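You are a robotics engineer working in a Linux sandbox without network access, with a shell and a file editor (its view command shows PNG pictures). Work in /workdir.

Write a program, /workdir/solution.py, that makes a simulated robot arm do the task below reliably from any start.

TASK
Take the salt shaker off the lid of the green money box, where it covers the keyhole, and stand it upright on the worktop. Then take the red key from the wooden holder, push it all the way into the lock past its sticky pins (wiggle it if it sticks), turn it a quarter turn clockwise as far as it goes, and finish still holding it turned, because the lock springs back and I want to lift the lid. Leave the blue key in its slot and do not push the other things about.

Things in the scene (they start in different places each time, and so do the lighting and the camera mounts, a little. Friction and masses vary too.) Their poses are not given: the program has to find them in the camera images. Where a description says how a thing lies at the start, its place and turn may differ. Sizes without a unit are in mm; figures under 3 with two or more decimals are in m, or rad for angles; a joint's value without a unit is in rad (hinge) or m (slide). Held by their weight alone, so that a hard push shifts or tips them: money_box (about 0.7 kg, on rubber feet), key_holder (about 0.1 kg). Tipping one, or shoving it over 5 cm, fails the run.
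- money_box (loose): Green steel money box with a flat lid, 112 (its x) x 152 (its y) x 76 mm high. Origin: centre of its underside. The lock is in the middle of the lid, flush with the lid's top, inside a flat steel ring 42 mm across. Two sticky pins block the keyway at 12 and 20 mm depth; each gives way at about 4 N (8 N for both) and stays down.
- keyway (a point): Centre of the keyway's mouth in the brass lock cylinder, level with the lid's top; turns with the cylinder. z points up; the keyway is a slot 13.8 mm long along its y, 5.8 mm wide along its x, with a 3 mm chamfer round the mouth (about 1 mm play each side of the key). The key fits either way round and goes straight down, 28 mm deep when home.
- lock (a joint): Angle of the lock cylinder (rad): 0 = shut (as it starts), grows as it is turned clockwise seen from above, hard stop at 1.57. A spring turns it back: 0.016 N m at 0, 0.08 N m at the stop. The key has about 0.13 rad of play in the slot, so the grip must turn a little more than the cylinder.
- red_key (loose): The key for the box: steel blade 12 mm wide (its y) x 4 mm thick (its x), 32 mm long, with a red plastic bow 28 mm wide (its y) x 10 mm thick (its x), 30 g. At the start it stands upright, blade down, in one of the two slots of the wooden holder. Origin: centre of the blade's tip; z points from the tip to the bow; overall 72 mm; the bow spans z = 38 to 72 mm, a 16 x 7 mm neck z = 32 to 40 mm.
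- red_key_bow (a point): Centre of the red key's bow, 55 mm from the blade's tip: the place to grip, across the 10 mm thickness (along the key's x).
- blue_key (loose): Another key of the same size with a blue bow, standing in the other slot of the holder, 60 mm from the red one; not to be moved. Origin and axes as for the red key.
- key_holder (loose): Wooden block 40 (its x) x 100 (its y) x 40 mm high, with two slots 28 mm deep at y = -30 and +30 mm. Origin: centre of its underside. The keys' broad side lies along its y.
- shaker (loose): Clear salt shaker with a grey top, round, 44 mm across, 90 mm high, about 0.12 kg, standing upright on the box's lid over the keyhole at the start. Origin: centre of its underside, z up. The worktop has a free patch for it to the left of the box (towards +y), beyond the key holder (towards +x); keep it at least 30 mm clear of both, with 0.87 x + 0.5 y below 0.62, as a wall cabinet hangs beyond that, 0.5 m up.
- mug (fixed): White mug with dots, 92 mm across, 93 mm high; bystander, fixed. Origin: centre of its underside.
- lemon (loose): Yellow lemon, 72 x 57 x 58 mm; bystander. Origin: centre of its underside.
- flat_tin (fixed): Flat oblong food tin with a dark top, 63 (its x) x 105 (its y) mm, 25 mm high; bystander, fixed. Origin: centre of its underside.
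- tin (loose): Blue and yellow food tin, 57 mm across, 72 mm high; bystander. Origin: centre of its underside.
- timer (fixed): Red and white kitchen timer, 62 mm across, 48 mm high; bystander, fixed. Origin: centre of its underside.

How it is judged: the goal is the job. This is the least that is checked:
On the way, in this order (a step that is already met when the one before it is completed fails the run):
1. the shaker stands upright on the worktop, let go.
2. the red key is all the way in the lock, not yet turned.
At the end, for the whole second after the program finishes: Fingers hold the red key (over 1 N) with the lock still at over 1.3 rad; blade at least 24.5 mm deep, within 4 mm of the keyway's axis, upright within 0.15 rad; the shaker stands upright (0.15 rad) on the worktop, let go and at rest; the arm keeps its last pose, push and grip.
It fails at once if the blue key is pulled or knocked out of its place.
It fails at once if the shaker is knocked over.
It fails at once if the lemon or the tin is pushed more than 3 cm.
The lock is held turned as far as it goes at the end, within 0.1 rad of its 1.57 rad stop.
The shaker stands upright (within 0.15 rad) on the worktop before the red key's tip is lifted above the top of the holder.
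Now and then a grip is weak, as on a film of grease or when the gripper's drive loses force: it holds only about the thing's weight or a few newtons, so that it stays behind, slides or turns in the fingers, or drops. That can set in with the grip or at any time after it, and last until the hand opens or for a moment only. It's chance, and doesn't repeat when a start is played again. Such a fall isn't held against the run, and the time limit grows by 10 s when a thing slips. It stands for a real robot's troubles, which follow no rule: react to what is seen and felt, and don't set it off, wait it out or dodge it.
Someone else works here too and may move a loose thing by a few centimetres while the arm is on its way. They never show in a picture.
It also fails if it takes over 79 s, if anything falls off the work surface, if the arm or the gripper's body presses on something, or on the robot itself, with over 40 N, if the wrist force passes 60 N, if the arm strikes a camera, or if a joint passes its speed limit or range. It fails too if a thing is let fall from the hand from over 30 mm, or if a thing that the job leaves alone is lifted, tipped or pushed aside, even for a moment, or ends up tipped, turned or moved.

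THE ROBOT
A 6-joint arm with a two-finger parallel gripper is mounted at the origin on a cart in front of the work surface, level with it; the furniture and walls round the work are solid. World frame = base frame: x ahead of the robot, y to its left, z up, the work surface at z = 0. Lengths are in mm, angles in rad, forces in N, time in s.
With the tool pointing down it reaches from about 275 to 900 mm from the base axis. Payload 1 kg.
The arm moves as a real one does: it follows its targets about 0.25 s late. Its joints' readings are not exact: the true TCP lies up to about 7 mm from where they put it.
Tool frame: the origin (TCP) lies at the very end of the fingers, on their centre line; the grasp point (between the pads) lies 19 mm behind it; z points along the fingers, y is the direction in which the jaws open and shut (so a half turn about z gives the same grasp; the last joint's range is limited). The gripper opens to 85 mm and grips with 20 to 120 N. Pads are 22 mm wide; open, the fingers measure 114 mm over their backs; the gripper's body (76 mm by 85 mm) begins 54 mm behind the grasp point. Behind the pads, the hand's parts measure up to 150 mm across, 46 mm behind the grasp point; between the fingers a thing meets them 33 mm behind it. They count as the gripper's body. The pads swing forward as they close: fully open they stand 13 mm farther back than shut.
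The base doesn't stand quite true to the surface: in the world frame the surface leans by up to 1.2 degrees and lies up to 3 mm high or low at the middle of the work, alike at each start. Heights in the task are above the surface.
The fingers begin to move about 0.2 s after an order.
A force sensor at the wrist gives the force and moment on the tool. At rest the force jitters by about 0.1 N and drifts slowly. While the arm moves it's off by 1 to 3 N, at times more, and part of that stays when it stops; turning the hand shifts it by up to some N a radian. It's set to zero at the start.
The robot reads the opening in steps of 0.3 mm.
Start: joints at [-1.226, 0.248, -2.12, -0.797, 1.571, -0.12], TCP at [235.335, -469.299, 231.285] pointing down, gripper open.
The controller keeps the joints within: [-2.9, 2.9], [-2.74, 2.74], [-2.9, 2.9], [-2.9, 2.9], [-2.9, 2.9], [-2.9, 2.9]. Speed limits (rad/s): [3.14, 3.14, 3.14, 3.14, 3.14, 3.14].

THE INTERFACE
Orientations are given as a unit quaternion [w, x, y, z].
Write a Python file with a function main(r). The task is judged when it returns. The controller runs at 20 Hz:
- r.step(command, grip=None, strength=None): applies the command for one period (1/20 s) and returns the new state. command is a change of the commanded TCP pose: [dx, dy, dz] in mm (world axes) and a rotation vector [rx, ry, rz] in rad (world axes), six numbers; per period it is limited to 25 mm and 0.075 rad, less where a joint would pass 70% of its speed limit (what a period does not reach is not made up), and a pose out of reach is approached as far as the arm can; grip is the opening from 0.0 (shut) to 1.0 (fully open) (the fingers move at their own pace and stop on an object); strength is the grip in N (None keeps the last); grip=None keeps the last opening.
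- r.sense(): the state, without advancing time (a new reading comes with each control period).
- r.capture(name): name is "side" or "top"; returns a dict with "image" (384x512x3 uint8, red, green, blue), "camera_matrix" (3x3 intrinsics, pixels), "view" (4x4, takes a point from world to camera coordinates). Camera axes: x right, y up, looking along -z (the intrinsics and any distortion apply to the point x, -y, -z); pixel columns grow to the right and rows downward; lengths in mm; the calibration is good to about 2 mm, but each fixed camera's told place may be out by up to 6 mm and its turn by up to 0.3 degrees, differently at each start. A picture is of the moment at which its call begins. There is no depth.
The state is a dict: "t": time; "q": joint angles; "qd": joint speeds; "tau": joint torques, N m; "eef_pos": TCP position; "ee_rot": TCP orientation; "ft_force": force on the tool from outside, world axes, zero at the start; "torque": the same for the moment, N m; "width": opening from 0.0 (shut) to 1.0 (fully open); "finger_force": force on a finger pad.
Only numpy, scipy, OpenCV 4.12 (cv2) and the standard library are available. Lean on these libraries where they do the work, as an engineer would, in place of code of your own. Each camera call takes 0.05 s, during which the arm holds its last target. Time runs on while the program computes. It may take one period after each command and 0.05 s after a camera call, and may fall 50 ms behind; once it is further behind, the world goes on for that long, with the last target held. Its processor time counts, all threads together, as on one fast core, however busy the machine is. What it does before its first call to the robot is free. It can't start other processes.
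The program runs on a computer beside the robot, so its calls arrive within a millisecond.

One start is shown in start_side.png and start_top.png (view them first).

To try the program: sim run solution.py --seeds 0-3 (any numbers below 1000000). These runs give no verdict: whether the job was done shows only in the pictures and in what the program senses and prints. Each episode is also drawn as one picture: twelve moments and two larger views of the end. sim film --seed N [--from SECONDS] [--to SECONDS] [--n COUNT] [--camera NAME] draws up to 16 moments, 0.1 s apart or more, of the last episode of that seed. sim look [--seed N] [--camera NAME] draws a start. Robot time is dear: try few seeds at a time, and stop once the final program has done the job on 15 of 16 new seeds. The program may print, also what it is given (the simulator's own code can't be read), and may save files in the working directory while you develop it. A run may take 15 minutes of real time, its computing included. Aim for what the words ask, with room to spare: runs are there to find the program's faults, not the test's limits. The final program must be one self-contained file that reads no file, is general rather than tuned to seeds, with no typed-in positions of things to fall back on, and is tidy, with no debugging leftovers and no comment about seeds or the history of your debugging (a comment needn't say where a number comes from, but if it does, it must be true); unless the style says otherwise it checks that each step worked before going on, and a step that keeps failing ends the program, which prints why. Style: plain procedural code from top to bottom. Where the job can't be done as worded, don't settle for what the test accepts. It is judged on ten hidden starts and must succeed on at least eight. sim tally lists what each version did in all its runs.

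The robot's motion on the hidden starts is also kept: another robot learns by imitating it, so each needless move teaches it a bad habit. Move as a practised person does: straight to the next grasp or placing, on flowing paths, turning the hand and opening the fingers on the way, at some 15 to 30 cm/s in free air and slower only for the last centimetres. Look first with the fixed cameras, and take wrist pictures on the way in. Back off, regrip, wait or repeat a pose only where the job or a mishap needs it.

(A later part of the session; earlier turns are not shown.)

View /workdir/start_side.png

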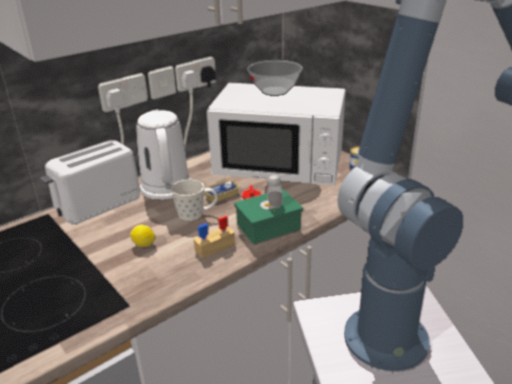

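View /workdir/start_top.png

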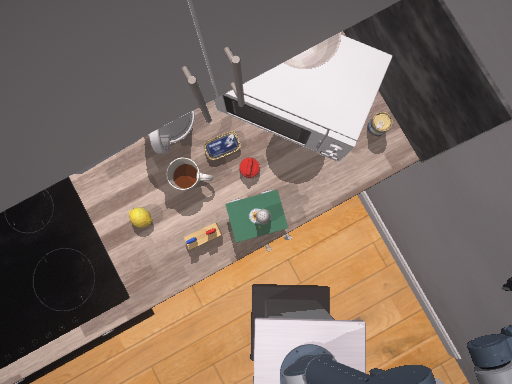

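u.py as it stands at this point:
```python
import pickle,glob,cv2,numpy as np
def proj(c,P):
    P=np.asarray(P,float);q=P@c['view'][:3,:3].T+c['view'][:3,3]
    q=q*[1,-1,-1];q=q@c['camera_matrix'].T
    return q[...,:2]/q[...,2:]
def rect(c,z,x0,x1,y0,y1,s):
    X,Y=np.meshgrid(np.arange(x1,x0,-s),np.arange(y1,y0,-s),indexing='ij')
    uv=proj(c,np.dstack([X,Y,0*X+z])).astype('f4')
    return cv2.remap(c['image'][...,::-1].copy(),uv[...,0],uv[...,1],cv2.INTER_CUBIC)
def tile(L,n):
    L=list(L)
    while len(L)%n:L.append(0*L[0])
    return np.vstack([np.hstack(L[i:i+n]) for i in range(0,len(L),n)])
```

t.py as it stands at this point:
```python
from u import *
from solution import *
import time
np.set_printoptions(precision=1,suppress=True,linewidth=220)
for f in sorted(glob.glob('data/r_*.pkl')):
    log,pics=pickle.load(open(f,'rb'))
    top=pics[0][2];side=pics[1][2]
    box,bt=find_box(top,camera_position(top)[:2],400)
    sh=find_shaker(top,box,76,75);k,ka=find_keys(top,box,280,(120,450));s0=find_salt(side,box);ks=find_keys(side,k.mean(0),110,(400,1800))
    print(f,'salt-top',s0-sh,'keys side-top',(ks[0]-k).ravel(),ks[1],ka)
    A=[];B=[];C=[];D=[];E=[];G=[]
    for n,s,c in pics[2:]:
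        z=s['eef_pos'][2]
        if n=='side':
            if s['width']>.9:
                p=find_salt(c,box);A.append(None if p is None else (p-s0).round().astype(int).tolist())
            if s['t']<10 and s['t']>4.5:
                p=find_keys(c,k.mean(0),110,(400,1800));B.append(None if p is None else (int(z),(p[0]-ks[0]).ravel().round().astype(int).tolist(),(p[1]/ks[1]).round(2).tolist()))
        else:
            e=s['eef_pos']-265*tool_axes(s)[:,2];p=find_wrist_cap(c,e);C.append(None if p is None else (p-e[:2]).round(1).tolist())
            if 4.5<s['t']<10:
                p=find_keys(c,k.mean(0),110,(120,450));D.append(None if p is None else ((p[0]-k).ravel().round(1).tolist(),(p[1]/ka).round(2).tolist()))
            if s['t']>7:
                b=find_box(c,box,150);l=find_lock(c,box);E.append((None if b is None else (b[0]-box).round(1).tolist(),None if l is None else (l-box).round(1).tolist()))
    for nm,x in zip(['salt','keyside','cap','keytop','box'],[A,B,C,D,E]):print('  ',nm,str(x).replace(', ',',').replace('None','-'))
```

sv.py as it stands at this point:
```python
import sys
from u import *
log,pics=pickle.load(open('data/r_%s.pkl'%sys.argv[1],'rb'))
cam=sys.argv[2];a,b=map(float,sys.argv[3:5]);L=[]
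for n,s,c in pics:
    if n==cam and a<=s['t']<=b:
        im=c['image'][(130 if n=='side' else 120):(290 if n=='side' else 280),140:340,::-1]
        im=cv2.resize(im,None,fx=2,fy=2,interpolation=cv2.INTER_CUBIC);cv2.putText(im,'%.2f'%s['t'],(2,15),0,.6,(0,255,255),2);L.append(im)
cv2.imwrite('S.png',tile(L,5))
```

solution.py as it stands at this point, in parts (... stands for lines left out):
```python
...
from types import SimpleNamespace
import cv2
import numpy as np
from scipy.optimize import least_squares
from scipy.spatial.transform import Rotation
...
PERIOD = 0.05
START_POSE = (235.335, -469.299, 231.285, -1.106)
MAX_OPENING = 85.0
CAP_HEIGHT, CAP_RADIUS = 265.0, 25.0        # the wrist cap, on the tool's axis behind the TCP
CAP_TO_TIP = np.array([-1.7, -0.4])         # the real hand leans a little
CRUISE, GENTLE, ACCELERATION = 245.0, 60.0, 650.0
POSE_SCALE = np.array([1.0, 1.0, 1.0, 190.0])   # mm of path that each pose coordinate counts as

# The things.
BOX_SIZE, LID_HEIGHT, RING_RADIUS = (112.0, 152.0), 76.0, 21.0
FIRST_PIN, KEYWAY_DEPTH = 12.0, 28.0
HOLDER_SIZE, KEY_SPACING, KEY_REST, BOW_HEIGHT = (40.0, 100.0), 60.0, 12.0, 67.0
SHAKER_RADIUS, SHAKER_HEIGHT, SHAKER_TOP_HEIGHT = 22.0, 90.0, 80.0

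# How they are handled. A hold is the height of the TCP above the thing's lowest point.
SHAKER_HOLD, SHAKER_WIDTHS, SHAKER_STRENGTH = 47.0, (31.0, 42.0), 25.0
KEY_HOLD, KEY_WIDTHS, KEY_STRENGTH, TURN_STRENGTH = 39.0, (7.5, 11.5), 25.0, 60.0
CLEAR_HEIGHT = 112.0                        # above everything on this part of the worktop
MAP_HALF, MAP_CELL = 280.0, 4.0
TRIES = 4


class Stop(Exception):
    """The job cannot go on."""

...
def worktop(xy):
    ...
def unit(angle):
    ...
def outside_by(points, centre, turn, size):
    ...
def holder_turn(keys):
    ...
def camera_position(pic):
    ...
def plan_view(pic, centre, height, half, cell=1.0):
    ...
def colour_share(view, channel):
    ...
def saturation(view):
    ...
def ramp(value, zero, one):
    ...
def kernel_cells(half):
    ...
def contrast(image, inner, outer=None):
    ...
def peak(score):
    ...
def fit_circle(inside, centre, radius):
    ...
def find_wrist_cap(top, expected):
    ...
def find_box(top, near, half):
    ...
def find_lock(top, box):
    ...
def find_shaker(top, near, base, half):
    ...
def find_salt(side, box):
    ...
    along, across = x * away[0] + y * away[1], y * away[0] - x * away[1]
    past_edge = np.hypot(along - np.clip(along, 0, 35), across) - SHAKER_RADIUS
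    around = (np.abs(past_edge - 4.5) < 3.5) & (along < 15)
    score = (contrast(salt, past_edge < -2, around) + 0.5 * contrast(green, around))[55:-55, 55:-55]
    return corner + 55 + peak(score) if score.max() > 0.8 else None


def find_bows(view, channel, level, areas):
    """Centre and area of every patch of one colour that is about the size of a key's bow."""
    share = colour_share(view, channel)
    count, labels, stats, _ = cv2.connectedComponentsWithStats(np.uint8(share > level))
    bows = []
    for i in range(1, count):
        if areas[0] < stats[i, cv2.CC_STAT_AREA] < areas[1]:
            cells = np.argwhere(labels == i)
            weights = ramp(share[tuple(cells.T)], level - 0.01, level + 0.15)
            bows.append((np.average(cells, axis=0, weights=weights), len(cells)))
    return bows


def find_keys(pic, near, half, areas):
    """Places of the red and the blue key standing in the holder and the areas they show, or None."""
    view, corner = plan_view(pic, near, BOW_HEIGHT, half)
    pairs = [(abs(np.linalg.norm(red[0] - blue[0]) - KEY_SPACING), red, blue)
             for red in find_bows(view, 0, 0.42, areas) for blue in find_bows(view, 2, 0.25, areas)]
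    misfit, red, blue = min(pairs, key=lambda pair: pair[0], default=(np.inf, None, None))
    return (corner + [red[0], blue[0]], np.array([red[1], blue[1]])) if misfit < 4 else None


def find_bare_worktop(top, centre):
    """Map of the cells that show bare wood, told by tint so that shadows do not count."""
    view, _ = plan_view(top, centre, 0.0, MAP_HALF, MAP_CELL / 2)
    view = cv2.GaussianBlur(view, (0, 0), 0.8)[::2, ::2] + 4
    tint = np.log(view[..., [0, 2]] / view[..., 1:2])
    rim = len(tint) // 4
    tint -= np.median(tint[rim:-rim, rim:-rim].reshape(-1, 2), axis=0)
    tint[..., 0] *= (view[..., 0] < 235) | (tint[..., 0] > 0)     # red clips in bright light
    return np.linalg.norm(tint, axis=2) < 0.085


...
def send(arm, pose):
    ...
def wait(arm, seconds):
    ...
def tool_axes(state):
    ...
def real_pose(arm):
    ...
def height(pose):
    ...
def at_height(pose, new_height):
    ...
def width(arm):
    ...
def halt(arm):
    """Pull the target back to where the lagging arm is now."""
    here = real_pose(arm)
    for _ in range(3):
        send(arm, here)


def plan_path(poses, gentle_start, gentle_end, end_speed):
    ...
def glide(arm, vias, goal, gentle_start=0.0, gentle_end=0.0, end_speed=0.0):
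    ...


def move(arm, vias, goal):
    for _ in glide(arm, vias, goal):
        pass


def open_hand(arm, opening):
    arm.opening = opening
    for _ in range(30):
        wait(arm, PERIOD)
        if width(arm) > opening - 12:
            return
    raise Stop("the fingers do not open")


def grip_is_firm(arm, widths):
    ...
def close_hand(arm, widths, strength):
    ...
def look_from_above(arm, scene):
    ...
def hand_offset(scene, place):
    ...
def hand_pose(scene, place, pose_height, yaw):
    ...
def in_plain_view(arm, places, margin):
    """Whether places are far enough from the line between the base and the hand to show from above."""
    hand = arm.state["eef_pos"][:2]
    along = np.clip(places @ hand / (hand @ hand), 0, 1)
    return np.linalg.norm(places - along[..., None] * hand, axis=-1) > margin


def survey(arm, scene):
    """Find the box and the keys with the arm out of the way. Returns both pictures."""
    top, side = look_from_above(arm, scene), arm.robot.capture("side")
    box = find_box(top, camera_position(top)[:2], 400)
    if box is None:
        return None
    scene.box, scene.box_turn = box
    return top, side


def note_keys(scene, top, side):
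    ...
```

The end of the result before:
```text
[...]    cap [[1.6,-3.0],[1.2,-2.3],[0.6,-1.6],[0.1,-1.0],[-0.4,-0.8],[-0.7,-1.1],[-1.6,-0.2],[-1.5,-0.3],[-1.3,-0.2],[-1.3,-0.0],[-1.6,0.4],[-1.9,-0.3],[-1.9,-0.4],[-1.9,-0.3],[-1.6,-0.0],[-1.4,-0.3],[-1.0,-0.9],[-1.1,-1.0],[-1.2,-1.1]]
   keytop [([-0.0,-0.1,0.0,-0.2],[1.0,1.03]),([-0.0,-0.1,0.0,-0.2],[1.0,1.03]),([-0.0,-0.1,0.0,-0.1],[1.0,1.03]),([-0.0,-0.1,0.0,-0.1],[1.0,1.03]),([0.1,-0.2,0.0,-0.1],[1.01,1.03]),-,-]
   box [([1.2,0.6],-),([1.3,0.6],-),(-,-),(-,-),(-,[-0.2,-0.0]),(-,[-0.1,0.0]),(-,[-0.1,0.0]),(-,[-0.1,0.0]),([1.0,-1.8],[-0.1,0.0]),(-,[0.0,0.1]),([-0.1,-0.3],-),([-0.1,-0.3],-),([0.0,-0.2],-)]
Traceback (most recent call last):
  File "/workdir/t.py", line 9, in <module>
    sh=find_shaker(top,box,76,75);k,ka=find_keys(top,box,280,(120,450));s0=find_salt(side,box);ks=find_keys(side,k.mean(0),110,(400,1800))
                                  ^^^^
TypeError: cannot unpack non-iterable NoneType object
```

```bash
cd /workdir; sed -i 's/find_keys(top,box,280,/find_keys(top,camera_position(top)[:2],380,/' t.py; python3 t.py
```

```text
data/r_1404.pkl salt-top [10.  5.] keys side-top [2.7 2.3 1.2 3.2] [1086  849] [325 270]
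   salt [[0,-1],[0,-1],[0,0],[0,0],[1,-4],[-3,-1],[-3,-1]]
   keyside [(126,[0,0,0,0],[1.0,1.01]),(126,[0,0,0,0],[1.0,1.01]),(160,[0,0,0,0],[1.0,1.01]),(166,[0,0,0,0],[1.0,1.0]),(139,[0,0,0,0],[1.01,1.01]),(50,[0,0,0,0],[1.01,1.0]),(48,[0,0,0,0],[1.0,1.01]),(68,[0,0,0,0],[1.0,1.0]),(124,[0,0,0,0],[1.0,1.0]),(131,[-1,0,0,0],[1.03,1.01]),(120,[-6,0,0,0],[0.89,1.01]),(62,[-5,2,0,0],[0.97,1.03])]
   cap [[1.6,-3.0],[1.2,-2.3],[0.6,-1.6],[0.1,-1.0],[-0.4,-0.8],[-0.7,-1.1],[-1.6,-0.2],[-1.5,-0.3],[-1.3,-0.2],[-1.3,-0.0],[-1.6,0.4],[-1.9,-0.3],[-1.9,-0.4],[-1.9,-0.3],[-1.6,-0.0],[-1.4,-0.3],[-1.0,-0.9],[-1.1,-1.0],[-1.2,-1.1]]
   keytop [([-0.1,-0.2,-0.1,-0.2],[1.01,1.02]),([-0.1,-0.2,-0.1,-0.2],[1.01,1.01]),([-0.1,-0.2,-0.1,-0.2],[1.01,1.02]),([-0.1,-0.2,-0.1,-0.2],[1.01,1.01]),([-0.0,-0.3,-0.1,-0.2],[1.02,1.02]),-,-]
   box [([1.2,0.6],-),([1.3,0.6],-),(-,-),(-,-),(-,[-0.2,-0.0]),(-,[-0.1,0.0]),(-,[-0.1,0.0]),(-,[-0.1,0.0]),([1.0,-1.8],[-0.1,0.0]),(-,[0.0,0.1]),([-0.1,-0.3],-),([-0.1,-0.3],-),([0.0,-0.2],-)]
data/r_2815.pkl salt-top [14. -1.] keys side-top [-0.2  1.2 -0.8  1.1] [1049  831] [317 277]
   salt [[0,0],[0,0],[0,1],[0,0],[-1,0],[0,-1],[-1,-1]]
   keyside [(127,[0,0,0,0],[1.0,1.0]),(163,[0,0,0,0],[1.0,0.99]),(165,[0,0,0,0],[1.0,1.0]),(165,[0,0,0,0],[1.0,1.0]),(131,[0,0,0,0],[1.0,0.99]),(49,[0,0,0,0],[0.99,1.0]),(49,[0,0,0,0],[1.0,1.0]),(67,[0,0,0,0],[0.99,1.0]),(122,[0,0,0,0],[1.0,1.0]),(130,[-3,1,0,0],[0.92,1.01]),(100,[-4,0,-1,0],[0.86,1.13]),(64,[-3,2,-1,0],[0.9,1.12])]
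   cap [[-0.2,4.4],[-0.6,4.3],[-1.0,4.1],[-0.9,3.5],[-1.6,3.6],[-1.6,3.3],[-2.5,2.6],[-2.5,2.6],[-2.2,2.5],[-2.3,2.5],[-2.6,2.3],[-3.0,2.3],[-2.9,2.2],[-2.7,2.2],[-2.4,2.4],[-2.1,2.7],[-1.8,3.1],[-1.7,2.7],[-2.0,3.1]]
   keytop [([-0.0,-0.1,-0.0,-0.1],[0.99,1.0]),([-0.0,-0.1,-0.0,-0.1],[0.99,1.0]),([-0.1,-0.1,-0.1,-0.1],[0.99,1.0]),([-0.1,-0.1,-0.0,-0.2],[1.0,1.01]),-]
   box [([-0.1,0.1],[0.0,-0.8]),([-0.0,0.0],[0.0,-0.8]),([-0.2,0.2],[0.0,-0.8]),([-0.0,0.1],[0.0,-0.8]),([0.0,0.0],[0.0,-0.8]),([0.0,0.0],[0.0,-0.8]),([0.0,0.0],[0.1,-0.8]),([-0.0,0.0],[0.1,-0.8]),([-0.0,0.0],[0.0,-0.8]),([-0.2,0.2],[0.1,-0.8]),([-0.2,-0.4],-),([-0.7,-0.3],-),([-0.6,0.2],-)]
data/r_3012.pkl salt-top [12.  1.] keys side-top [5.8 3.2 7.6 3.2] [1268 1308] [255 208]
   salt [[-1,1],[-1,1],[0,1],[-1,1],[1,2],[-2,1]]
   keyside [(126,[0,0,0,0],[1.0,1.0]),(127,[0,0,0,0],[1.0,1.0]),(160,[0,0,0,0],[1.0,1.0]),(166,[0,0,0,0],[0.99,1.0]),(153,[0,0,0,0],[1.0,1.0]),(72,[0,0,0,0],[1.0,1.0]),(50,[0,0,0,0],[1.0,1.0]),(49,[0,0,0,0],[1.0,1.0]),(67,[0,0,0,0],[1.0,1.0]),(122,[0,0,-1,0],[1.0,1.01]),(127,[-2,0,-1,0],[0.98,0.97]),-]
   cap [[1.5,-0.5],[1.0,-0.2],[0.2,0.6],[-0.2,1.0],[-1.0,1.6],[-1.1,1.6],[-1.2,1.5],[-2.6,1.3],[-2.5,1.5],[-2.6,1.8],[-3.2,1.3],[-3.8,1.2],[-3.8,0.8],[-3.9,0.8],[-3.9,1.4],[-3.4,1.4],[-2.2,1.8],[-1.6,1.7],[-1.2,1.6],[-1.0,1.6]]
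   keytop [([0.0,-0.1,-0.0,0.1],[1.0,1.02]),([0.0,-0.1,-0.0,-0.0],[1.01,1.04]),([0.0,-0.1,-0.0,-0.0],[1.0,1.03]),([0.0,-0.1,-0.0,-0.1],[1.0,1.04]),-,-]
   box [([-0.2,-0.1],[0.3,0.0]),([-0.2,-0.1],[0.3,-0.0]),([-0.1,-0.2],[0.3,-0.0]),([0.0,0.0],[0.3,-0.0]),([0.0,0.0],[0.3,-0.0]),([0.0,0.0],[0.3,-0.0]),([0.0,0.0],[0.3,-0.0]),([-0.2,-0.1],[0.3,-0.0]),([-0.2,-0.1],[0.3,-0.0]),([-0.1,-0.1],[0.3,-0.0]),(-,-),([-0.2,-0.1],-),([-0.2,-0.1],-)]
data/r_3230.pkl salt-top [-2.  1.] keys side-top [ 0.5  6.8 -0.6  5.9] [1228 1070] [263 213]
   salt [[0,0],[0,0],[-1,0],[0,0],[0,-1],[-4,0],[-4,0]]
   keyside [(126,[0,0,0,0],[1.0,1.0]),(126,[0,0,0,0],[1.01,1.0]),(160,[0,0,0,0],[1.0,1.0]),(165,[0,0,0,0],[1.01,1.0]),(146,[0,0,0,0],[1.01,1.0]),(49,[0,0,1,0],[1.0,1.19]),(48,[0,0,2,0],[1.01,1.18]),(66,[0,0,1,0],[1.01,1.16]),(124,[0,0,1,0],[1.01,1.16]),(127,[0,0,1,0],[1.01,1.16]),-]
   cap [[4.2,1.4],[4.0,1.7],[3.6,2.2],[3.6,2.6],[3.4,3.3],[3.8,4.2],[3.7,4.5],[2.1,4.5],[2.2,4.6],[2.3,4.6],[2.5,4.0],[1.8,4.5],[1.6,4.6],[1.7,4.6],[1.6,4.5],[1.4,4.5],[1.6,4.7],[1.9,5.8],[3.1,4.5],[3.6,4.3],[3.4,4.3]]
   keytop [([-0.0,0.0,0.0,-0.0],[1.02,1.0]),-,-,-,-,-,-]
   box [([-0.2,0.4],[0.1,0.4]),([-0.2,0.4],[0.1,0.4]),([0.1,-0.1],[0.1,0.4]),([-0.2,0.3],[0.2,0.3]),([-0.1,0.1],[0.2,0.4]),([-0.1,0.1],[0.2,0.4]),([-0.1,0.1],[0.2,0.4]),([-0.1,0.1],[0.2,0.3]),([-0.1,0.1],[0.2,0.4]),([-0.1,0.1],[0.2,0.4]),([0.1,0.7],[0.1,0.4]),([-0.0,0.2],-),([-0.0,0.6],-),([0.0,0.1],-)]
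data/r_3447.pkl salt-top [-17.   8.] keys side-top [-17.9   5.3 -15.9   7.1] [1239 1303] [317 251]
   salt [[1,0],[1,0],[0,0],[0,0],[1,-1],[1,-1]]
   keyside [(126,[0,0,0,0],[1.02,0.99]),(126,[-1,0,0,0],[1.02,1.02]),(163,[-1,0,3,0],[1.03,1.2]),(164,[-1,0,3,0],[1.04,1.21]),(125,[-1,0,2,0],[1.03,1.28]),(48,[-2,0,5,2],[1.05,1.17]),-,-,(121,[-1,0,2,1],[1.05,1.25]),(130,[-2,0,-3,0],[1.04,1.03]),(95,[-18,-2,2,0],[0.59,1.29]),-]
   cap [[6.6,4.2],[6.4,4.3],[6.2,4.4],[6.5,4.1],[6.4,4.9],[6.1,5.5],[5.5,5.6],[5.4,5.7],[5.4,5.6],[4.8,4.9],[4.9,5.6],[5.3,5.9],[5.3,5.8],[5.5,5.7],[5.6,6.9],[5.3,6.6],[5.7,6.2],[5.7,5.5],[5.7,5.6]]
   keytop [([-0.2,-0.4,-0.1,-0.1],[1.0,1.02]),([-0.2,-0.4,-0.1,-0.1],[1.0,1.03]),([-0.2,-0.4,-0.1,-0.1],[1.0,1.02]),([-0.2,-0.4,-0.1,-0.1],[1.0,1.02]),-,-]
   box [([-0.2,-0.0],[0.4,0.1]),([-0.1,0.1],[0.4,0.1]),([-0.1,-0.1],[0.4,0.1]),([-0.1,-0.1],[0.4,0.1]),([-0.1,0.1],[0.4,0.1]),([-0.1,-0.1],[0.4,0.0]),([-0.2,-0.0],[0.4,0.1]),([-0.1,0.1],[0.4,0.1]),([-0.1,-0.3],[0.4,0.1]),([-0.3,-0.2],[0.4,0.1]),([-0.0,-0.6],-),([-0.0,-0.1],-),([-0.1,-0.1],-)]
data/r_4061.pkl salt-top [-11.  -6.] keys side-top [-0.9 -6.3  6.7 -6.7] [1140  690] [252 208]
   salt [[0,0],[0,0],[0,0],[-2,-1],[0,0],[0,0]]
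   keyside [(126,[0,0,-1,0],[1.01,1.03]),(160,[0,0,-1,0],[1.05,1.03]),(166,[0,0,-1,0],[1.1,1.15]),(115,[1,0,-2,0],[1.19,1.22]),(50,[1,-1,-3,0],[1.18,1.32]),(49,[1,0,-3,0],[1.19,1.3]),(67,[1,0,-3,0],[1.21,1.29]),(125,[1,0,-3,0],[1.22,1.2]),(129,[-2,0,-4,0],[1.04,1.14]),(87,[-14,2,-4,0],[0.62,1.12]),-,-]
   cap [[-0.2,-1.6],[-0.4,-1.3],[-0.8,-0.9],[-0.7,-0.8],[-0.4,-0.3],[-1.0,0.6],[-2.3,1.2],[-2.3,1.2],[-2.0,1.4],[-1.4,1.0],[-2.1,0.7],[-2.6,0.6],[-2.5,0.7],[-2.5,0.7],[-2.3,0.6],[-2.4,1.2],[-1.9,1.2],[-1.1,0.3],[-1.3,0.6]]
   keytop [-,-,-,-,-,-]
   box [([-0.3,0.2],[0.0,-0.4]),([-0.3,0.2],[0.0,-0.4]),([-0.2,0.2],[0.1,-0.4]),([-0.2,0.1],[0.1,-0.4]),([-0.2,0.1],[0.0,-0.4]),([-0.2,0.1],[0.0,-0.4]),([-0.2,0.1],[0.0,-0.4]),([-0.2,0.1],[0.1,-0.4]),([-0.4,0.3],[0.1,-0.4]),([-0.2,-0.2],-),([-0.2,0.1],-),([-0.4,0.3],-)]
data/r_5458.pkl salt-top [-15.  -1.] keys side-top [-21.2   1.8 -21.8   2.6] [1182 1063] [291 226]
   salt [[0,0],[1,0],[1,0],[0,-1],[-2,1],[-3,0],[-2,1]]
   keyside [(127,[0,0,0,0],[1.0,1.0]),(127,[0,0,0,0],[0.99,1.0]),(164,[0,0,0,0],[1.0,1.0]),(165,[0,0,0,0],[1.0,1.0]),(115,[0,0,0,0],[1.0,0.99]),(50,[0,0,0,0],[1.0,1.0]),(49,[0,0,0,0],[1.0,1.0]),(67,[0,0,0,0],[1.0,0.99]),(124,[0,0,0,0],[0.99,1.0]),(127,[0,0,-3,0],[1.0,0.95]),(101,[-3,0,-4,0],[0.95,0.95]),-]
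   cap [[3.4,2.7],[3.4,2.9],[3.7,3.0],[3.2,3.7],[3.4,4.0],[3.2,3.9],[2.0,3.8],[1.9,3.9],[2.0,3.8],[2.1,4.1],[1.7,4.5],[1.4,4.3],[1.4,4.4],[1.7,4.4],[2.0,4.3],[2.5,4.3],[2.6,3.8],[3.2,3.7],[3.5,3.7]]
   keytop [([-0.0,0.1,0.0,-0.0],[1.0,1.0]),([-0.0,0.1,0.0,-0.0],[1.01,1.0]),([-0.0,0.1,-0.0,0.0],[1.01,1.0]),([-0.0,0.1,0.0,-0.0],[1.0,1.0]),-,-]
   box [([-0.2,0.3],[0.8,0.8]),([-0.2,0.4],[0.8,0.8]),([-0.3,0.2],[0.9,0.8]),([-0.2,0.1],[0.9,0.8]),([-0.2,0.2],[0.8,0.8]),([-0.2,0.1],[0.9,0.8]),([-0.2,0.1],[0.8,0.8]),([-0.1,0.2],[0.8,0.8]),([-0.2,0.1],[0.9,0.8]),([-0.2,0.1],[0.8,0.8]),([-0.1,-0.8],-),([-0.5,0.3],-),([-0.3,0.2],-)]
data/r_6472.pkl salt-top [3. 2.] keys side-top [-4.4  4.7 -5.4  4.2] [1324 1174] [296 248]
   salt [[-1,1],[-1,0],[-1,0],[-3,-1],[-4,1],[-5,1]]
   keyside [(125,[0,0,0,0],[1.0,0.99]),(125,[0,0,0,0],[0.99,0.99]),(159,[0,0,0,0],[0.99,0.99]),(164,[0,0,0,0],[0.99,0.99]),(115,[0,0,0,0],[1.0,0.99]),(48,[0,0,0,0],[1.0,0.99]),(47,[0,0,0,0],[1.0,0.99]),(65,[0,0,0,0],[1.0,0.99]),(121,[0,0,0,0],[0.99,0.99]),(126,[-4,0,0,0],[0.94,0.99]),-,-]
   cap [[0.7,1.3],[-0.1,1.5],[-0.8,1.7],[-1.5,2.0],[-1.9,2.1],[-2.0,2.2],[-2.8,1.8],[-2.8,1.9],[-2.8,1.5],[-3.3,1.8],[-3.4,2.2],[-3.5,2.3],[-3.5,2.3],[-3.6,2.3],[-3.2,2.0],[-2.3,2.2],[-1.7,2.4],[-1.6,2.3]]
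   keytop [([-0.0,0.1,-0.0,0.1],[0.98,1.02]),([-0.0,0.1,-0.0,0.0],[0.98,1.02]),([-0.0,0.1,-0.0,-0.0],[0.98,1.02]),([-0.2,1.1,-0.0,0.0],[0.9,1.02]),-,-]
   box [([-0.2,0.1],[-0.1,0.1]),([-0.2,0.1],[-0.1,0.1]),([-0.2,0.1],[-0.1,0.1]),([-0.2,0.1],[-0.1,0.0]),([-0.2,0.1],[-0.1,0.1]),([-0.2,0.1],[-0.1,0.1]),([-0.2,0.1],[-0.1,0.1]),([-0.2,0.1],[-0.1,0.1]),([-0.2,0.1],[-0.1,0.0]),(-,[-0.1,0.1]),([-0.2,0.1],-),([-0.2,0.1],-)]
data/r_6757.pkl salt-top [-10.   1.] keys side-top [-4.9 -1.5 -1.7 -2.1] [1084  955] [263 223]
   salt [[0,0],[0,0],[0,0],[0,0],[-4,-1],[-4,-1]]
   keyside [(127,[0,0,0,0],[0.99,1.01]),(127,[0,0,0,0],[1.0,1.0]),(164,[-1,0,0,0],[1.0,1.0]),(166,[-1,0,0,0],[1.0,1.0]),(133,[-1,0,0,0],[1.0,1.01]),(48,[-1,0,0,0],[1.0,1.01]),(48,[-1,0,0,0],[1.0,1.0]),(66,[-1,0,0,0],[1.0,1.0]),(122,[-1,0,0,0],[1.0,1.0]),(127,[-2,0,0,0],[0.98,1.01]),-,-]
   cap [[-5.1,6.2],[-5.3,5.8],[-5.2,5.0],[-5.7,5.0],[-6.3,4.9],[-6.6,4.8],[-6.8,5.0],[-6.8,4.6],[-6.4,4.4],[-6.2,4.2],[-6.1,4.6],[-6.5,4.3],[-6.5,4.3],[-6.2,4.3],[-5.9,4.6],[-6.3,4.6],[-6.6,4.8],[-6.6,5.0]]
   keytop [([0.0,-0.0,0.0,-0.0],[1.0,1.0]),([-0.0,0.0,0.0,-0.0],[1.0,1.0]),([0.0,-0.0,0.0,0.0],[1.0,1.0]),([0.0,-0.0,0.0,-0.0],[1.0,1.0]),-,-]
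   box [([-0.2,-0.1],[0.7,0.3]),([-0.2,-0.1],[0.7,0.3]),([-0.1,0.2],[0.7,0.3]),([-0.1,0.2],[0.7,0.3]),([-0.1,0.1],[0.7,0.3]),([-0.1,0.1],[0.7,0.3]),([-0.1,0.1],[0.7,0.3]),([-0.1,0.1],[0.7,0.3]),([-0.2,0.2],[0.7,0.3]),([0.0,0.3],-),([-0.3,0.1],-),([-0.3,0.1],-)]
data/r_8053.pkl salt-top [ 7. -8.] keys side-top [ -3.4 -11.2  -0.4 -11.5] [1235 1174] [282 224]
   salt [[0,0],[0,0],[0,0],[0,0],[0,0],[0,-1],[0,-1]]
   keyside [(126,[0,0,0,0],[1.0,1.0]),(160,[0,0,0,0],[0.99,1.0]),(166,[0,0,0,0],[1.0,1.0]),(144,[-3,0,0,0],[1.05,1.01]),(49,[-2,0,0,0],[1.11,1.01]),(48,[-2,0,0,0],[1.11,1.01]),(66,[-2,0,0,0],[1.11,1.01]),(124,[-1,0,0,0],[1.05,1.02]),(127,[-1,-1,-4,0],[1.04,0.95]),-,-]
   cap [[-1.9,9.0],[-2.3,8.9],[-3.0,8.8],[-3.4,8.6],[-3.8,8.4],[-4.0,8.6],[-5.3,8.7],[-5.1,8.7],[-5.4,8.7],[-5.1,8.3],[-5.3,7.8],[-5.8,8.1],[-5.7,8.1],[-5.4,8.0],[-4.8,7.9],[-4.8,8.3],[-4.4,8.5],[-4.3,8.5],[-4.4,8.8]]
   keytop [([0.2,0.0,-0.0,0.0],[1.01,1.0]),([0.2,0.1,-0.0,0.0],[1.02,1.0]),([0.1,0.1,-0.0,0.0],[0.95,1.0]),-,-]
   box [([-0.1,0.4],[-0.0,-0.3]),([-0.1,0.4],[0.0,-0.3]),([-0.1,0.4],[-0.0,-0.3]),([-0.1,0.4],[0.0,-0.3]),([-0.1,0.4],[-0.0,-0.3]),([-0.1,0.4],[-0.0,-0.3]),([-0.1,0.4],[0.0,-0.3]),([-0.1,0.4],[-0.0,-0.3]),([-0.1,0.4],[-0.0,-0.3]),(-,[-0.0,-0.3]),([0.2,0.4],-),([0.2,0.4],-),([-0.4,0.3],-)]
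data/r_8327.pkl salt-top [-2.  9.] keys side-top [-3.6  5.   1.9  5.7] [1036  631] [276 231]
   salt [[1,-1],[1,-1],[1,-1],[-1,-3],[1,-2],[1,-2]]
   keyside [(127,[0,0,0,0],[1.01,1.05]),(163,[0,0,0,0],[1.01,1.03]),(165,[-1,0,0,0],[1.01,1.06]),(164,[-1,-1,-2,0],[1.09,1.13]),(100,[-1,0,-2,0],[1.08,1.12]),(49,[-2,0,-2,0],[1.08,1.15]),(48,[-2,0,-2,0],[1.08,1.17]),(66,[-1,0,-2,0],[1.08,1.14]),(122,[-1,0,-1,0],[1.12,1.11]),-,-,-]
   cap [[1.0,4.0],[0.6,3.8],[0.2,3.7],[-0.0,3.4],[-0.3,3.0],[-0.5,3.7],[-2.0,3.5],[-2.0,3.5],[-1.9,3.4],[-1.9,3.4],[-2.3,3.6],[-2.6,4.0],[-2.7,3.9],[-2.2,3.7],[-1.8,3.2],[-1.5,3.3],[-0.9,3.4],[-0.9,3.8],[-1.3,3.9]]
   keytop [([0.0,-0.0,0.1,-0.1],[1.01,1.02]),([0.0,-0.0,0.0,-0.1],[1.01,1.01]),([0.0,-0.0,0.0,-0.1],[1.01,1.01]),-,-]
   box [([-0.3,0.1],[-0.3,-0.5]),([-0.3,0.1],[-0.2,-0.5]),([-0.3,0.1],[-0.2,-0.5]),([-0.3,0.1],[-0.2,-0.5]),([-0.3,0.1],[-0.2,-0.5]),([-0.3,0.1],[-0.3,-0.5]),([-0.3,0.0],[-0.2,-0.5]),([-0.3,0.1],[-0.2,-0.5]),([-0.3,0.1],[-0.2,-0.5]),([-0.4,0.1],[-0.3,-0.5]),([-0.6,-0.5],-),([-0.4,-0.2],-),([-1.9,0.2],-)]
```

```bash
cd /workdir; python3 - <<'E'
s=open('solution.py').read()
s=s[:s.index('def survey(')]
a=s.index('def find_bows');b=s.index('def find_bare_worktop')
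s=s[:a]+'''def find_bows(view, channel, level, areas):
    """Centre of every patch of one colour that is about the size of a key's bow."""
    share = colour_share(view, channel)
    count, labels, stats, _ = cv2.connectedComponentsWithStats(np.uint8(share > level))
    bows = []
    for i in range(1, count):
        if areas[0] < stats[i, cv2.CC_STAT_AREA] < areas[1]:
            cells = np.argwhere(labels == i)
            bows.append(np.average(cells, axis=0, weights=ramp(share[tuple(cells.T)], level - 0.01, level + 0.15)))
    return bows


def find_keys(pic, near, half, areas):
    """Places of the red and the blue key standing side by side in the holder, or None."""
    view, corner = plan_view(pic, near, BOW_HEIGHT, half)
    pairs = [(red, blue) for red in find_bows(view, 0, 0.42, areas) for blue in find_bows(view, 2, 0.25, areas)]
    misfits = [abs(np.linalg.norm(red - blue) - KEY_SPACING) for red, blue in pairs]
    return corner + pairs[np.argmin(misfits)] if pairs and min(misfits) < 5 else None


'''+s[b:]
s=s.replace('''SHAKER_RADIUS, SHAKER_HEIGHT, SHAKER_TOP_HEIGHT = 22.0, 90.0, 80.0
''','''BOW_AREAS_TOP, BOW_AREAS_SIDE = (140, 450), (400, 1900)     # mm2 in a plan view
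SHAKER_RADIUS, SHAKER_HEIGHT, SHAKER_TOP_HEIGHT = 22.0, 90.0, 80.0
SHAKER_TAPER, SHAKER_NECK = 0.28, 33.0      # it narrows upwards by this much per mm, down to this width
''')
s=s.replace("MAP_HALF, MAP_CELL","BUMP = 9.0                                  # an upward force that stops a free move\nMAP_HALF, MAP_CELL",1)
s=s.replace('''def open_hand(arm, opening):
    arm.opening = opening
    for _ in range(30):
        wait(arm, PERIOD)
        if width(arm) > opening - 12:''','''def bumped(arm):
    return arm.state["ft_force"][2] > BUMP


def open_hand(arm, opening):
    arm.opening = opening
    for _ in range(30):
        wait(arm, PERIOD)
        if width(arm) > opening - 14:''')
s+='''def track_box(scene, top):
    """Follow the box by its outline, and more exactly by the lock's ring when that shows."""
    outline = find_box(top, scene.box, 170)
    if outline is not None and np.linalg.norm(outline[0] - scene.box) > 4:
        scene.box, scene.box_turn = outline
    lock = find_lock(top, scene.box) if scene.shaker_base == 0 else None
    if lock is not None:
        scene.box = lock
        if outline is not None:
            scene.box_turn = outline[1]


def track_keys(scene, top):
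    keys = find_keys(top, scene.keys.mean(axis=0), 120, BOW_AREAS_TOP)
    if keys is not None and np.linalg.norm(keys - scene.keys, axis=1).max() > 4:
        scene.keys = keys
    return keys is not None


def track_bare_worktop(arm, scene, top):
    cells = scene.map_corner + MAP_CELL * np.moveaxis(np.indices(scene.bare.shape), 0, -1)
    scene.bare = np.where(in_plain_view(arm, cells, 130), find_bare_worktop(top, scene.map_corner + MAP_HALF), scene.bare)


def shaker_has_moved(arm, scene):
    """Whether the side camera shows the shaker away from where it showed it before."""
    salt = find_salt(arm.robot.capture("side"), scene.box) if scene.shaker_base else None
    if scene.salt is None:
        scene.salt = salt
    return salt is not None and np.linalg.norm(salt - scene.salt) > 10


def keys_have_moved(arm, scene):
    """Whether the side camera shows both keys away from their known places."""
    keys = find_keys(arm.robot.capture("side"), scene.keys.mean(axis=0), 130, BOW_AREAS_SIDE)
    if keys is None:
        return False
    if scene.side_offset is None:
        scene.side_offset = keys - scene.keys
    return np.linalg.norm(keys - scene.keys - scene.side_offset, axis=1).min() > 10


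def survey(arm):
    """Find everything before the arm moves."""
    scene = SimpleNamespace(hand_places=[], hand_offsets=[], salt=None, side_offset=None, shaker_base=LID_HEIGHT)
    top, side = arm.robot.capture("top"), arm.robot.capture("side")
    box = find_box(top, camera_position(top)[:2], 400)
    if box is None:
        raise Stop("the money box is not in view")
    scene.box, scene.box_turn = box
    scene.shaker = find_shaker(top, scene.box, LID_HEIGHT, 80)
    if scene.shaker is None:
        raise Stop("the shaker is not on the lid")
    scene.keys = find_keys(top, camera_position(top)[:2], 400, BOW_AREAS_TOP)
    if scene.keys is None:
        raise Stop("the two keys are not in view")
    middle = (scene.box + scene.keys.mean(axis=0)) / 2
    scene.bare, scene.map_corner = find_bare_worktop(top, middle), middle - MAP_HALF
    scene.salt = find_salt(side, scene.box)
    keys = find_keys(side, scene.keys.mean(axis=0), 130, BOW_AREAS_SIDE)
    scene.side_offset = None if keys is None else keys - scene.keys
    away = scene.box - camera_position(side)[:2]
    scene.shaker_yaw = np.arctan2(away[1], away[0]) + 0.5       # the side camera sees between the fingers
    return scene


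def step_aside(arm, scene, place):
    """After a mishap: let go, move to where the arm does not hide place, and take a top picture."""
    halt(arm)
    if 5 < width(arm) < 60 and arm.opening == 0:
        open_hand(arm, width(arm) + 26)
    clear = scene.shaker_base + SHAKER_HEIGHT + 50
    aside = at_height([*(400 * unit(np.arctan2(place[1], place[0]) - 0.45)), 0.0, arm.pose[3]], clear)
    move(arm, [at_height(arm.pose, clear)], aside)
    wait(arm, 0.2)
    return look_from_above(arm, scene)


# ---------------------------------------------------------------- the shaker

def room_at(scene, places):
    """Distance from places to the nearest thing or edge on the worktop."""
    room = MAP_CELL * cv2.distanceTransform(np.pad(np.uint8(scene.bare), 1), cv2.DIST_L2, 5)
    cells = np.clip(np.round((places - scene.map_corner) / MAP_CELL).astype(int) + 1, 0, len(room) - 1)
    return room[cells[..., 0], cells[..., 1]]


def finger_room(scene, places, yaw):
    return np.minimum(*(room_at(scene, places + side * 50 * unit(yaw + np.pi / 2)) for side in (-1, 1)))


def is_good_spot(scene, places, spare):
    """Whether a shaker at places is 30 mm clear of the box and the holder and short of the wall cabinet."""
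    gap = np.minimum(outside_by(places, scene.box, scene.box_turn, BOX_SIZE),
                     outside_by(places, scene.keys.mean(axis=0), holder_turn(scene.keys), HOLDER_SIZE))
    return (gap > SHAKER_RADIUS + 30 + spare) & (places @ [0.87, 0.5] < 620 - 2 * spare)


def choose_spot(scene):
    """The best place and hand yaw for setting the shaker down: left of the box, beyond the holder, roomy and near."""
    spots = scene.map_corner + MAP_CELL * np.argwhere(scene.bare)
    spots = spots[is_good_spot(scene, spots, 6) & (room_at(scene, spots) > SHAKER_RADIUS + 20)]
    cost = (60 * (spots[:, 0] < scene.keys[:, 0].mean()) + 60 * (spots[:, 1] < scene.box[1])
            + 0.15 * (np.linalg.norm(spots - scene.shaker, axis=1) + np.linalg.norm(spots - scene.keys[0], axis=1))
            + 2 * np.maximum(70 - room_at(scene, spots), 0))
    on_the_way = 0.35 * scene.shaker_yaw + 0.65 * (holder_turn(scene.keys) + np.pi / 2)
    yaws = on_the_way + np.radians([0, -25, 25, -50, 50, -75])
    rooms = np.array([finger_room(scene, spots, yaw) for yaw in yaws])
    if not np.any(rooms > 12):
        raise Stop("there is no free patch for the shaker")
    cost = np.where(rooms > 12, cost + 3 * np.maximum(25 - rooms, 0) + 15 * np.abs(yaws - on_the_way)[:, None], np.inf)
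    best_yaw, best_spot = np.unravel_index(cost.argmin(), cost.shape)
    return spots[best_spot], yaws[best_yaw]


def reach_shaker(arm, scene):
    """Bring the open fingers round the shaker. False if it was moved while hidden from above."""
    arm.opening = MAX_OPENING
    hold_height = scene.shaker_base + SHAKER_HOLD
    goal = hand_pose(scene, scene.shaker, hold_height, scene.shaker_yaw)
    above = at_height(goal, scene.shaker_base + SHAKER_HEIGHT + 48)
    for tick, left in enumerate(glide(arm, [above], goal, gentle_end=8)):
        if bumped(arm):
            return False
        if 0.2 < left < 2.0 and tick % 6 == 0:
            top = look_from_above(arm, scene)
            track_box(scene, top)
            track_keys(scene, top)
            track_bare_worktop(arm, scene, top)
            if in_plain_view(arm, scene.shaker, 100):
                shaker = find_shaker(top, scene.shaker, scene.shaker_base, 60)
                if shaker is not None and np.linalg.norm(shaker - scene.shaker) > 3:
                    scene.shaker, scene.salt = shaker, None
            goal[:] = hand_pose(scene, scene.shaker, hold_height, scene.shaker_yaw)
        elif 0.1 < left < 1.2 and tick % 6 == 3 and shaker_has_moved(arm, scene):
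            return False
    return not shaker_has_moved(arm, scene)


def set_down(arm, rest_height):
    """Lower the shaker until it is felt to stand or must be down, and return the hand's height."""
    unloaded = arm.state["ft_force"][2]
    while height(arm.state["eef_pos"]) > rest_height - 3:
        before = arm.state["eef_pos"][2]
        send(arm, arm.pose - [0, 0, 12 * PERIOD, 0])
        load = arm.state["ft_force"][2] - unloaded
        if load > BUMP or (load > 2.5 and before - arm.state["eef_pos"][2] < 0.3):
            break
    send(arm, [*arm.pose[:2], arm.state["eef_pos"][2], arm.pose[3]])
    return height(arm.pose)


def carry_shaker(arm, scene):
    """Grip the shaker and stand it on the free patch. False if it is not certain where or how it stands."""
    rest_height, carry_height = scene.shaker_base + SHAKER_HOLD, CLEAR_HEIGHT + SHAKER_HOLD
    for _ in range(TRIES):
        if not close_hand(arm, SHAKER_WIDTHS, SHAKER_STRENGTH):
            return False
        spot, yaw = choose_spot(scene)
        start, gripped, slide = arm.pose.copy(), width(arm), 0.0
        goal = hand_pose(scene, spot, SHAKER_HOLD + 3, yaw)
        vias = [at_height(start, carry_height), at_height(goal, carry_height)]
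        put_back = False
        for _ in glide(arm, vias, goal, gentle_start=12, gentle_end=8, end_speed=12):
            if width(arm) < 20:
                print("The shaker slipped out of the fingers.")
                return False
            if width(arm) < gripped - 1.2 or arm.state["finger_force"] < 0.4 * arm.strength:
                slide = max(slide, 1.0, (gripped - width(arm)) / SHAKER_TAPER if width(arm) > SHAKER_NECK else 30.0)
                goal[2] = at_height(goal, SHAKER_HOLD + 3 + slide)[2]
                hand = arm.state["eef_pos"][:2]
                over_lid = outside_by(hand + hand_offset(scene, hand), scene.box, scene.box_turn, BOX_SIZE) < -30
                put_back = np.linalg.norm(hand - start[:2]) < 5 or (over_lid and scene.shaker_base > 0)
            if put_back or (bumped(arm) and height(arm.state["eef_pos"]) > rest_height + 3):
                halt(arm)
                break
        if not put_back:
            scene.shaker, scene.shaker_base = spot, 0.0
            if set_down(arm, SHAKER_HOLD) > SHAKER_HOLD + slide + 10:
                raise Stop("the shaker meets something above the worktop")
            steady = slide == 0 and width(arm) > gripped - 1.2
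            open_hand(arm, 62)
            return steady
        print("The shaker slides in the fingers: putting it back to grip it again.")
        set_down(arm, rest_height)
        open_hand(arm, 70)
        move(arm, [], at_height(arm.pose, rest_height))
    raise Stop("the shaker keeps sliding in the fingers")


def find_shaker_again(arm, scene):
    """Look for the shaker round the place where the hand left it, on the lid or on the worktop."""
    near = arm.state["eef_pos"][:2]
    top = step_aside(arm, scene, near)
    track_box(scene, top)
    track_keys(scene, top)
    track_bare_worktop(arm, scene, top)
    for base in (LID_HEIGHT, 0.0):
        shaker = find_shaker(top, near, base, 100)
        if shaker is not None and (outside_by(shaker, scene.box, scene.box_turn, BOX_SIZE) < 0) == (base > 0):
            scene.shaker, scene.shaker_base, scene.salt = shaker, base, None
            if base == 0:
                yaws = np.linspace(-0.5, 2.5, 21)
                scene.shaker_yaw = max(yaws, key=lambda yaw: finger_room(scene, shaker, yaw))
            return
    raise Stop("the shaker is not standing upright anywhere near, and I cannot right it")


def clear_the_lock(arm, scene):
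    for _ in range(TRIES):
        if reach_shaker(arm, scene) and carry_shaker(arm, scene):
            return
        print("Looking for the shaker again.")
        find_shaker_again(arm, scene)
        if scene.shaker_base == 0 and is_good_spot(scene, scene.shaker, 0):
            return
    raise Stop("the shaker could not be moved to the worktop")


# ---------------------------------------------------------------- the key

def over_key(scene):
    return hand_pose(scene, scene.keys[0], KEY_REST + KEY_HOLD, holder_turn(scene.keys) + np.pi / 2)


def over_lock(scene, tip_height):
    """Of the two ways round, this one leaves the last joint room for the turn."""
    return hand_pose(scene, scene.box, LID_HEIGHT + tip_height + KEY_HOLD, scene.box_turn + np.pi / 2)


def reach_key(arm, scene):
    """Bring the half open fingers round the red bow. False if the keys were moved while hidden from above."""
    track_keys(scene, look_from_above(arm, scene))
    goal = over_key(scene)
    clear = max(CLEAR_HEIGHT + 10, height(arm.pose))
    vias = [at_height(arm.pose, clear), at_height(goal, clear)]
    for tick, left in enumerate(glide(arm, vias, goal, gentle_end=8)):
        if height(arm.state["eef_pos"]) > SHAKER_HEIGHT + 3:
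            arm.opening = 36.0
            if bumped(arm):
                return False
        elif left < 0.7 and bumped(arm):
            return False
        if 0.3 < left < 1.3 and tick % 6 == 0:
            top = look_from_above(arm, scene)
            if left > 0.8:
                track_keys(scene, top)
            goal[:] = over_key(scene)
        elif 0.1 < left < 1.0 and tick % 6 in (2, 4) and keys_have_moved(arm, scene):
            return False
    return True


def carry_key(arm, scene):
    """Draw the key out of the holder and bring it over the keyway. False if it is lost on the way."""
    track_box(scene, look_from_above(arm, scene))
    goal = over_lock(scene, 4)
    carry_height = CLEAR_HEIGHT + KEY_HOLD
    vias = [at_height(arm.pose, carry_height), at_height(goal, carry_height)]
    for tick, left in enumerate(glide(arm, vias, goal, gentle_start=12, gentle_end=18, end_speed=12)):
        if width(arm) < 5:
            print("The key slipped out of the fingers.")
            return False
        if left < 1.0 and bumped(arm):
            print("The key touched down early: coming down again slowly.")
            halt(arm)
            move(arm, [at_height(arm.pose, carry_height)], at_height(goal, carry_height))
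            break
        if left < 1.3 and tick % 6 == 0:
            track_box(scene, look_from_above(arm, scene))
            goal[:] = over_lock(scene, 4)
    return True


def fetch_key(arm, scene):
    for _ in range(TRIES):
        if reach_key(arm, scene) and close_hand(arm, KEY_WIDTHS, KEY_STRENGTH) and carry_key(arm, scene):
            return
        print("Looking for the red key again.")
        if not track_keys(scene, step_aside(arm, scene, scene.keys[0])):
            raise Stop("the red key is no longer standing in the holder, and I cannot pick it up lying")
        scene.side_offset = None
    raise Stop("the red key could not be taken from the holder")


def give_way(force):
    """Sideways step that follows the force on the key."""
    return np.clip(0.035 * np.sign(force[:2]) * np.maximum(np.abs(force[:2]) - 0.6, 0), -0.25, 0.25)


def push_key(arm):
    """Push the key down by feel. Returns "home", "missed" (the mouth), "stuck", "slipped" or "lost"."""
    arm.strength = TURN_STRENGTH
    mouth = worktop(arm.pose) + LID_HEIGHT + KEY_HOLD       # TCP height with the tip level with the lid
    yaw = arm.pose[3]
    depth = best = mouth - arm.state["eef_pos"][2]
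    past_pin = stalled = 0.0
    while True:
        z = arm.state["eef_pos"][2]
        force = arm.state["ft_force"] - arm.force_zero
        advance, depth = mouth - z - depth, mouth - z
        if depth < 0 and np.linalg.norm(force) < 2.5:
            arm.force_zero = arm.force_zero + 0.3 * force
        if force[2] > 2.5:
            past_pin += advance
        best, stalled = (depth, 0.0) if depth > best + 0.3 else (best, stalled + PERIOD)
        felt_depth = max(depth, FIRST_PIN + past_pin) if past_pin > 6 else depth
        inside = felt_depth > 6

        if width(arm) < 5:
            return "lost"
        if depth > KEYWAY_DEPTH + 2.5:
            return "slipped"
        if felt_depth > KEYWAY_DEPTH - 1.7 and force[2] > 12 and advance < 0.15:
            return "home"
        if stalled > (2.5 if inside else 1.4):
            return "stuck" if inside else "missed"

        push = 14 + 5 * stalled if inside else 6
        free_run = felt_depth > 3 and felt_depth + z - arm.pose[2] < KEYWAY_DEPTH - 1
        pose = arm.pose + [*give_way(force), -PERIOD * (30 if free_run and stalled < 0.2 else 12), 0]
        if force[2] > push:
            pose[2] = max(pose[2], z - 0.5)
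        pose[3] = yaw + (0.08 * np.sin(10 * (stalled - 0.6)) if stalled > 0.6 else 0.0)      # wiggle
        send(arm, pose)


def regrip_key(arm, depth):
    """Take a fresh grip on the key, which stands at least this deep in the lock."""
    halt(arm)
    open_hand(arm, 32)
    move(arm, [], at_height(arm.pose, LID_HEIGHT + KEY_HOLD - depth))
    wait(arm, 0.2)
    arm.force_zero = arm.state["ft_force"]
    if not close_hand(arm, KEY_WIDTHS, TURN_STRENGTH):
        raise Stop("the key is not standing in the lock")


def insert_key(arm, scene):
    arm.force_zero = arm.state["ft_force"]
    search = [(4, 0), (-4, 0), (0, 4), (0, -4), (4, 4), (-4, 4), (-4, -4), (4, -4), (8, 0), (-8, 0), (0, 8), (0, -8)]
    regrips = 0
    while True:
        outcome = push_key(arm)
        send(arm, [*arm.pose[:2], arm.state["eef_pos"][2] - 0.3, arm.pose[3]])
        # After a fresh grip the depth is only known from below; a stop far firmer than the pins is the bottom.
        if outcome == "home" or (outcome == "stuck" and regrips):
            return
        if outcome == "slipped" and regrips < TRIES:
            print("The key slides in the fingers: gripping it again.")
            regrips += 1
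            regrip_key(arm, FIRST_PIN)
        elif outcome == "missed" and search:
            print("The key missed the keyway: trying beside.")
            track_box(scene, look_from_above(arm, scene))
            lifted = arm.pose + [0, 0, 4, 0]
            along, across = search.pop(0)
            beside = over_lock(scene, 0)
            beside[:2] += along * unit(scene.box_turn) + across * unit(scene.box_turn + np.pi / 2)
            beside[2] = lifted[2]
            move(arm, [], lifted)
            wait(arm, 0.15)
            move(arm, [], beside)
        else:
            raise Stop(f"the key does not go into the lock ({outcome})")


def turn_to_stop(arm):
    """Turn clockwise until the hard stop is felt above the spring, and lean on it lightly. False if that fails."""
    start, torque_zero = arm.pose[3], arm.state["torque"][2]
    for tick in range(1, 120):
        turned, torque = start - real_pose(arm)[3], arm.state["torque"][2] - torque_zero
        if turned > 1.65 and torque > 0.13:
            send(arm, [*arm.pose[:3], start - turned - 0.03])
            wait(arm, 0.4)
            return arm.state["torque"][2] - torque_zero > 0.11 and grip_is_firm(arm, KEY_WIDTHS)
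        if turned > 1.95 or torque > 0.3 or not grip_is_firm(arm, KEY_WIDTHS):
            break
        rate = np.clip(min(0.2 * tick, 4 * (1.85 - start + arm.pose[3])), 0.3, 1.25)
        send(arm, arm.pose + [*give_way(arm.state["ft_force"] - arm.force_zero), 0, -rate * PERIOD])
    return False


def unlock(arm, scene):
    for _ in range(TRIES):
        if turn_to_stop(arm):
            return
        print("The lock is not held at its stop: turning back to grip the key again.")
        move(arm, [], np.array([*arm.pose[:3], over_lock(scene, 0)[3]]))
        wait(arm, 0.4)
        regrip_key(arm, KEYWAY_DEPTH - 2)
        insert_key(arm, scene)
    raise Stop("the lock cannot be held at its stop")


def main(r):
    arm = SimpleNamespace(robot=r, state=r.sense(), pose=np.array(START_POSE), opening=MAX_OPENING,
                          strength=SHAKER_STRENGTH, force_zero=np.zeros(3))
    try:
        scene = survey(arm)
        clear_the_lock(arm, scene)
        fetch_key(arm, scene)
        insert_key(arm, scene)
        unlock(arm, scene)
        print("Done: the shaker stands on the worktop and the key is held turned against the stop.")
    except Stop as reason:
        print(f"Stopped: {reason}.")
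'''
s=s.replace('''    for _ in range(3):
        send(arm, here)''','''    for _ in range(3):
        send(arm, here)''')
open('solution.py','w').write(s)
E
cat > an4.py <<'E'
import sys
from u import *
from solution import *
np.set_printoptions(precision=2,suppress=True,linewidth=200)
for name in sys.argv[1:]:
    log,pics=pickle.load(open('data/r_%s.pkl'%name,'rb'))
    c0=pics[0][2];c1=[c for n,s,c in pics if n=='top'][-1]
    b0=find_box(c0,camera_position(c0)[:2],400);b1=find_box(c1,b0[0],170)
    k0=find_keys(c0,camera_position(c0)[:2],400,BOW_AREAS_TOP)
    v,co=plan_view(c1,k0[1],67,60);bl=[co+b for b in find_bows(v,2,.25,(120,450))]
    S=[s for c,g,st,s in log];i0=[i for i,(c,g,st,s) in enumerate(log) if st==60]
    print(name,'box',None if b1 is None else (b1[0]-b0[0],round(b1[1]-b0[1],3)),'blue',bl[0]-k0[1] if bl else None,end=' ')
    if not i0: print();continue
    S=S[i0[0]:];d=np.array([worktop(s['eef_pos'])+76+KEY_HOLD-s['eef_pos'][2] for s in S]);P=np.array([s['eef_pos'] for s in S]);F=np.array([s['ft_force'] for s in S])
    a=(d>-3)&(d<0);b=(d>5)&(d<10.5);yaw=np.unwrap([np.arctan2(*tool_axes(s)[[1,0],0]) for s in S])
    print('shift',P[b].mean(0)[:2]-P[a].mean(0)[:2],'F',F[b].mean(0)-F[a].mean(0),'mouthF %.1f depth %.1f turn %.3f Mz %.2f ff %.0f t %.1f'%(F[d<6,2].max(),d[-1],yaw[0]-yaw[-1],S[-1]['torque'][2],S[-1]['finger_force'],S[-1]['t']))
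E
sed -i 's/        name = /        r.capture("side"); pics.append(("top", r.sense(), r.capture("top")))\n        name = /' wrap.txt
cat > go.sh <<'E'
cat solution.py ${2:-} wrap.txt > dev.py; sim run dev.py --seeds $1 > out.txt; grep -v -e printed -e drawn out.txt | sed 's/(forces.*limit)//'; python3 an4.py $(grep -o 'data/r_[0-9]*' out.txt | cut -d_ -f2)
E
bash go.sh 11-14
```

```text
seed 11: ran (17.6 s)
  peaks : {'wrist_N': 20.5, 'joint_speed': 0.4}
    Done: the shaker stands on the worktop and the key is held turned against the stop.
    LOG data/r_7018
seed 12: ran (17.7 s)
  peaks : {'wrist_N': 21.69, 'joint_speed': 0.4}
    Done: the shaker stands on the worktop and the key is held turned against the stop.
    LOG data/r_5974
seed 13: ran (18.6 s)
  peaks : {'wrist_N': 27.91, 'joint_speed': 0.4}
    Done: the shaker stands on the worktop and the key is held turned against the stop.
    LOG data/r_7760
seed 14: ran (15.15 s)
  peaks : {'wrist_N': 3.12, 'joint_speed': 0.18}
    Looking for the shaker again.
    Looking for the shaker again.
    Looking for the shaker again.
    Looking for the shaker again.
    Stopped: the shaker could not be moved to the worktop.
    LOG data/r_2683
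4 run
7018 box (array([-0.76, -0.06]), np.float64(0.0)) blue [-0.83 -0.83] shift [-0.61 -0.14] F [0.59 0.04 0.46] mouthF 0.5 depth 25.7 turn 1.845 Mz 0.20 ff 65 t 16.2
5974 box (array([-1.3 ,  0.07]), np.float64(-0.011)) blue [ 0.05 -0.15] shift [-0.3  -0.18] F [0.15 0.02 0.16] mouthF 0.1 depth 28.3 turn 1.727 Mz 0.08 ff 64 t 16.3
7760 box (array([ 0.44, -0.05]), np.float64(-0.006)) blue [-0.03 -0.38] shift [ 0.02 -0.1 ] F [0.12 0.23 0.38] mouthF 0.3 depth 26.1 turn 1.860 Mz 0.25 ff 65 t 17.2
2683 box (array([-0.12,  0.01]), np.float64(0.002)) blue [ 0.07 -0.05]
```

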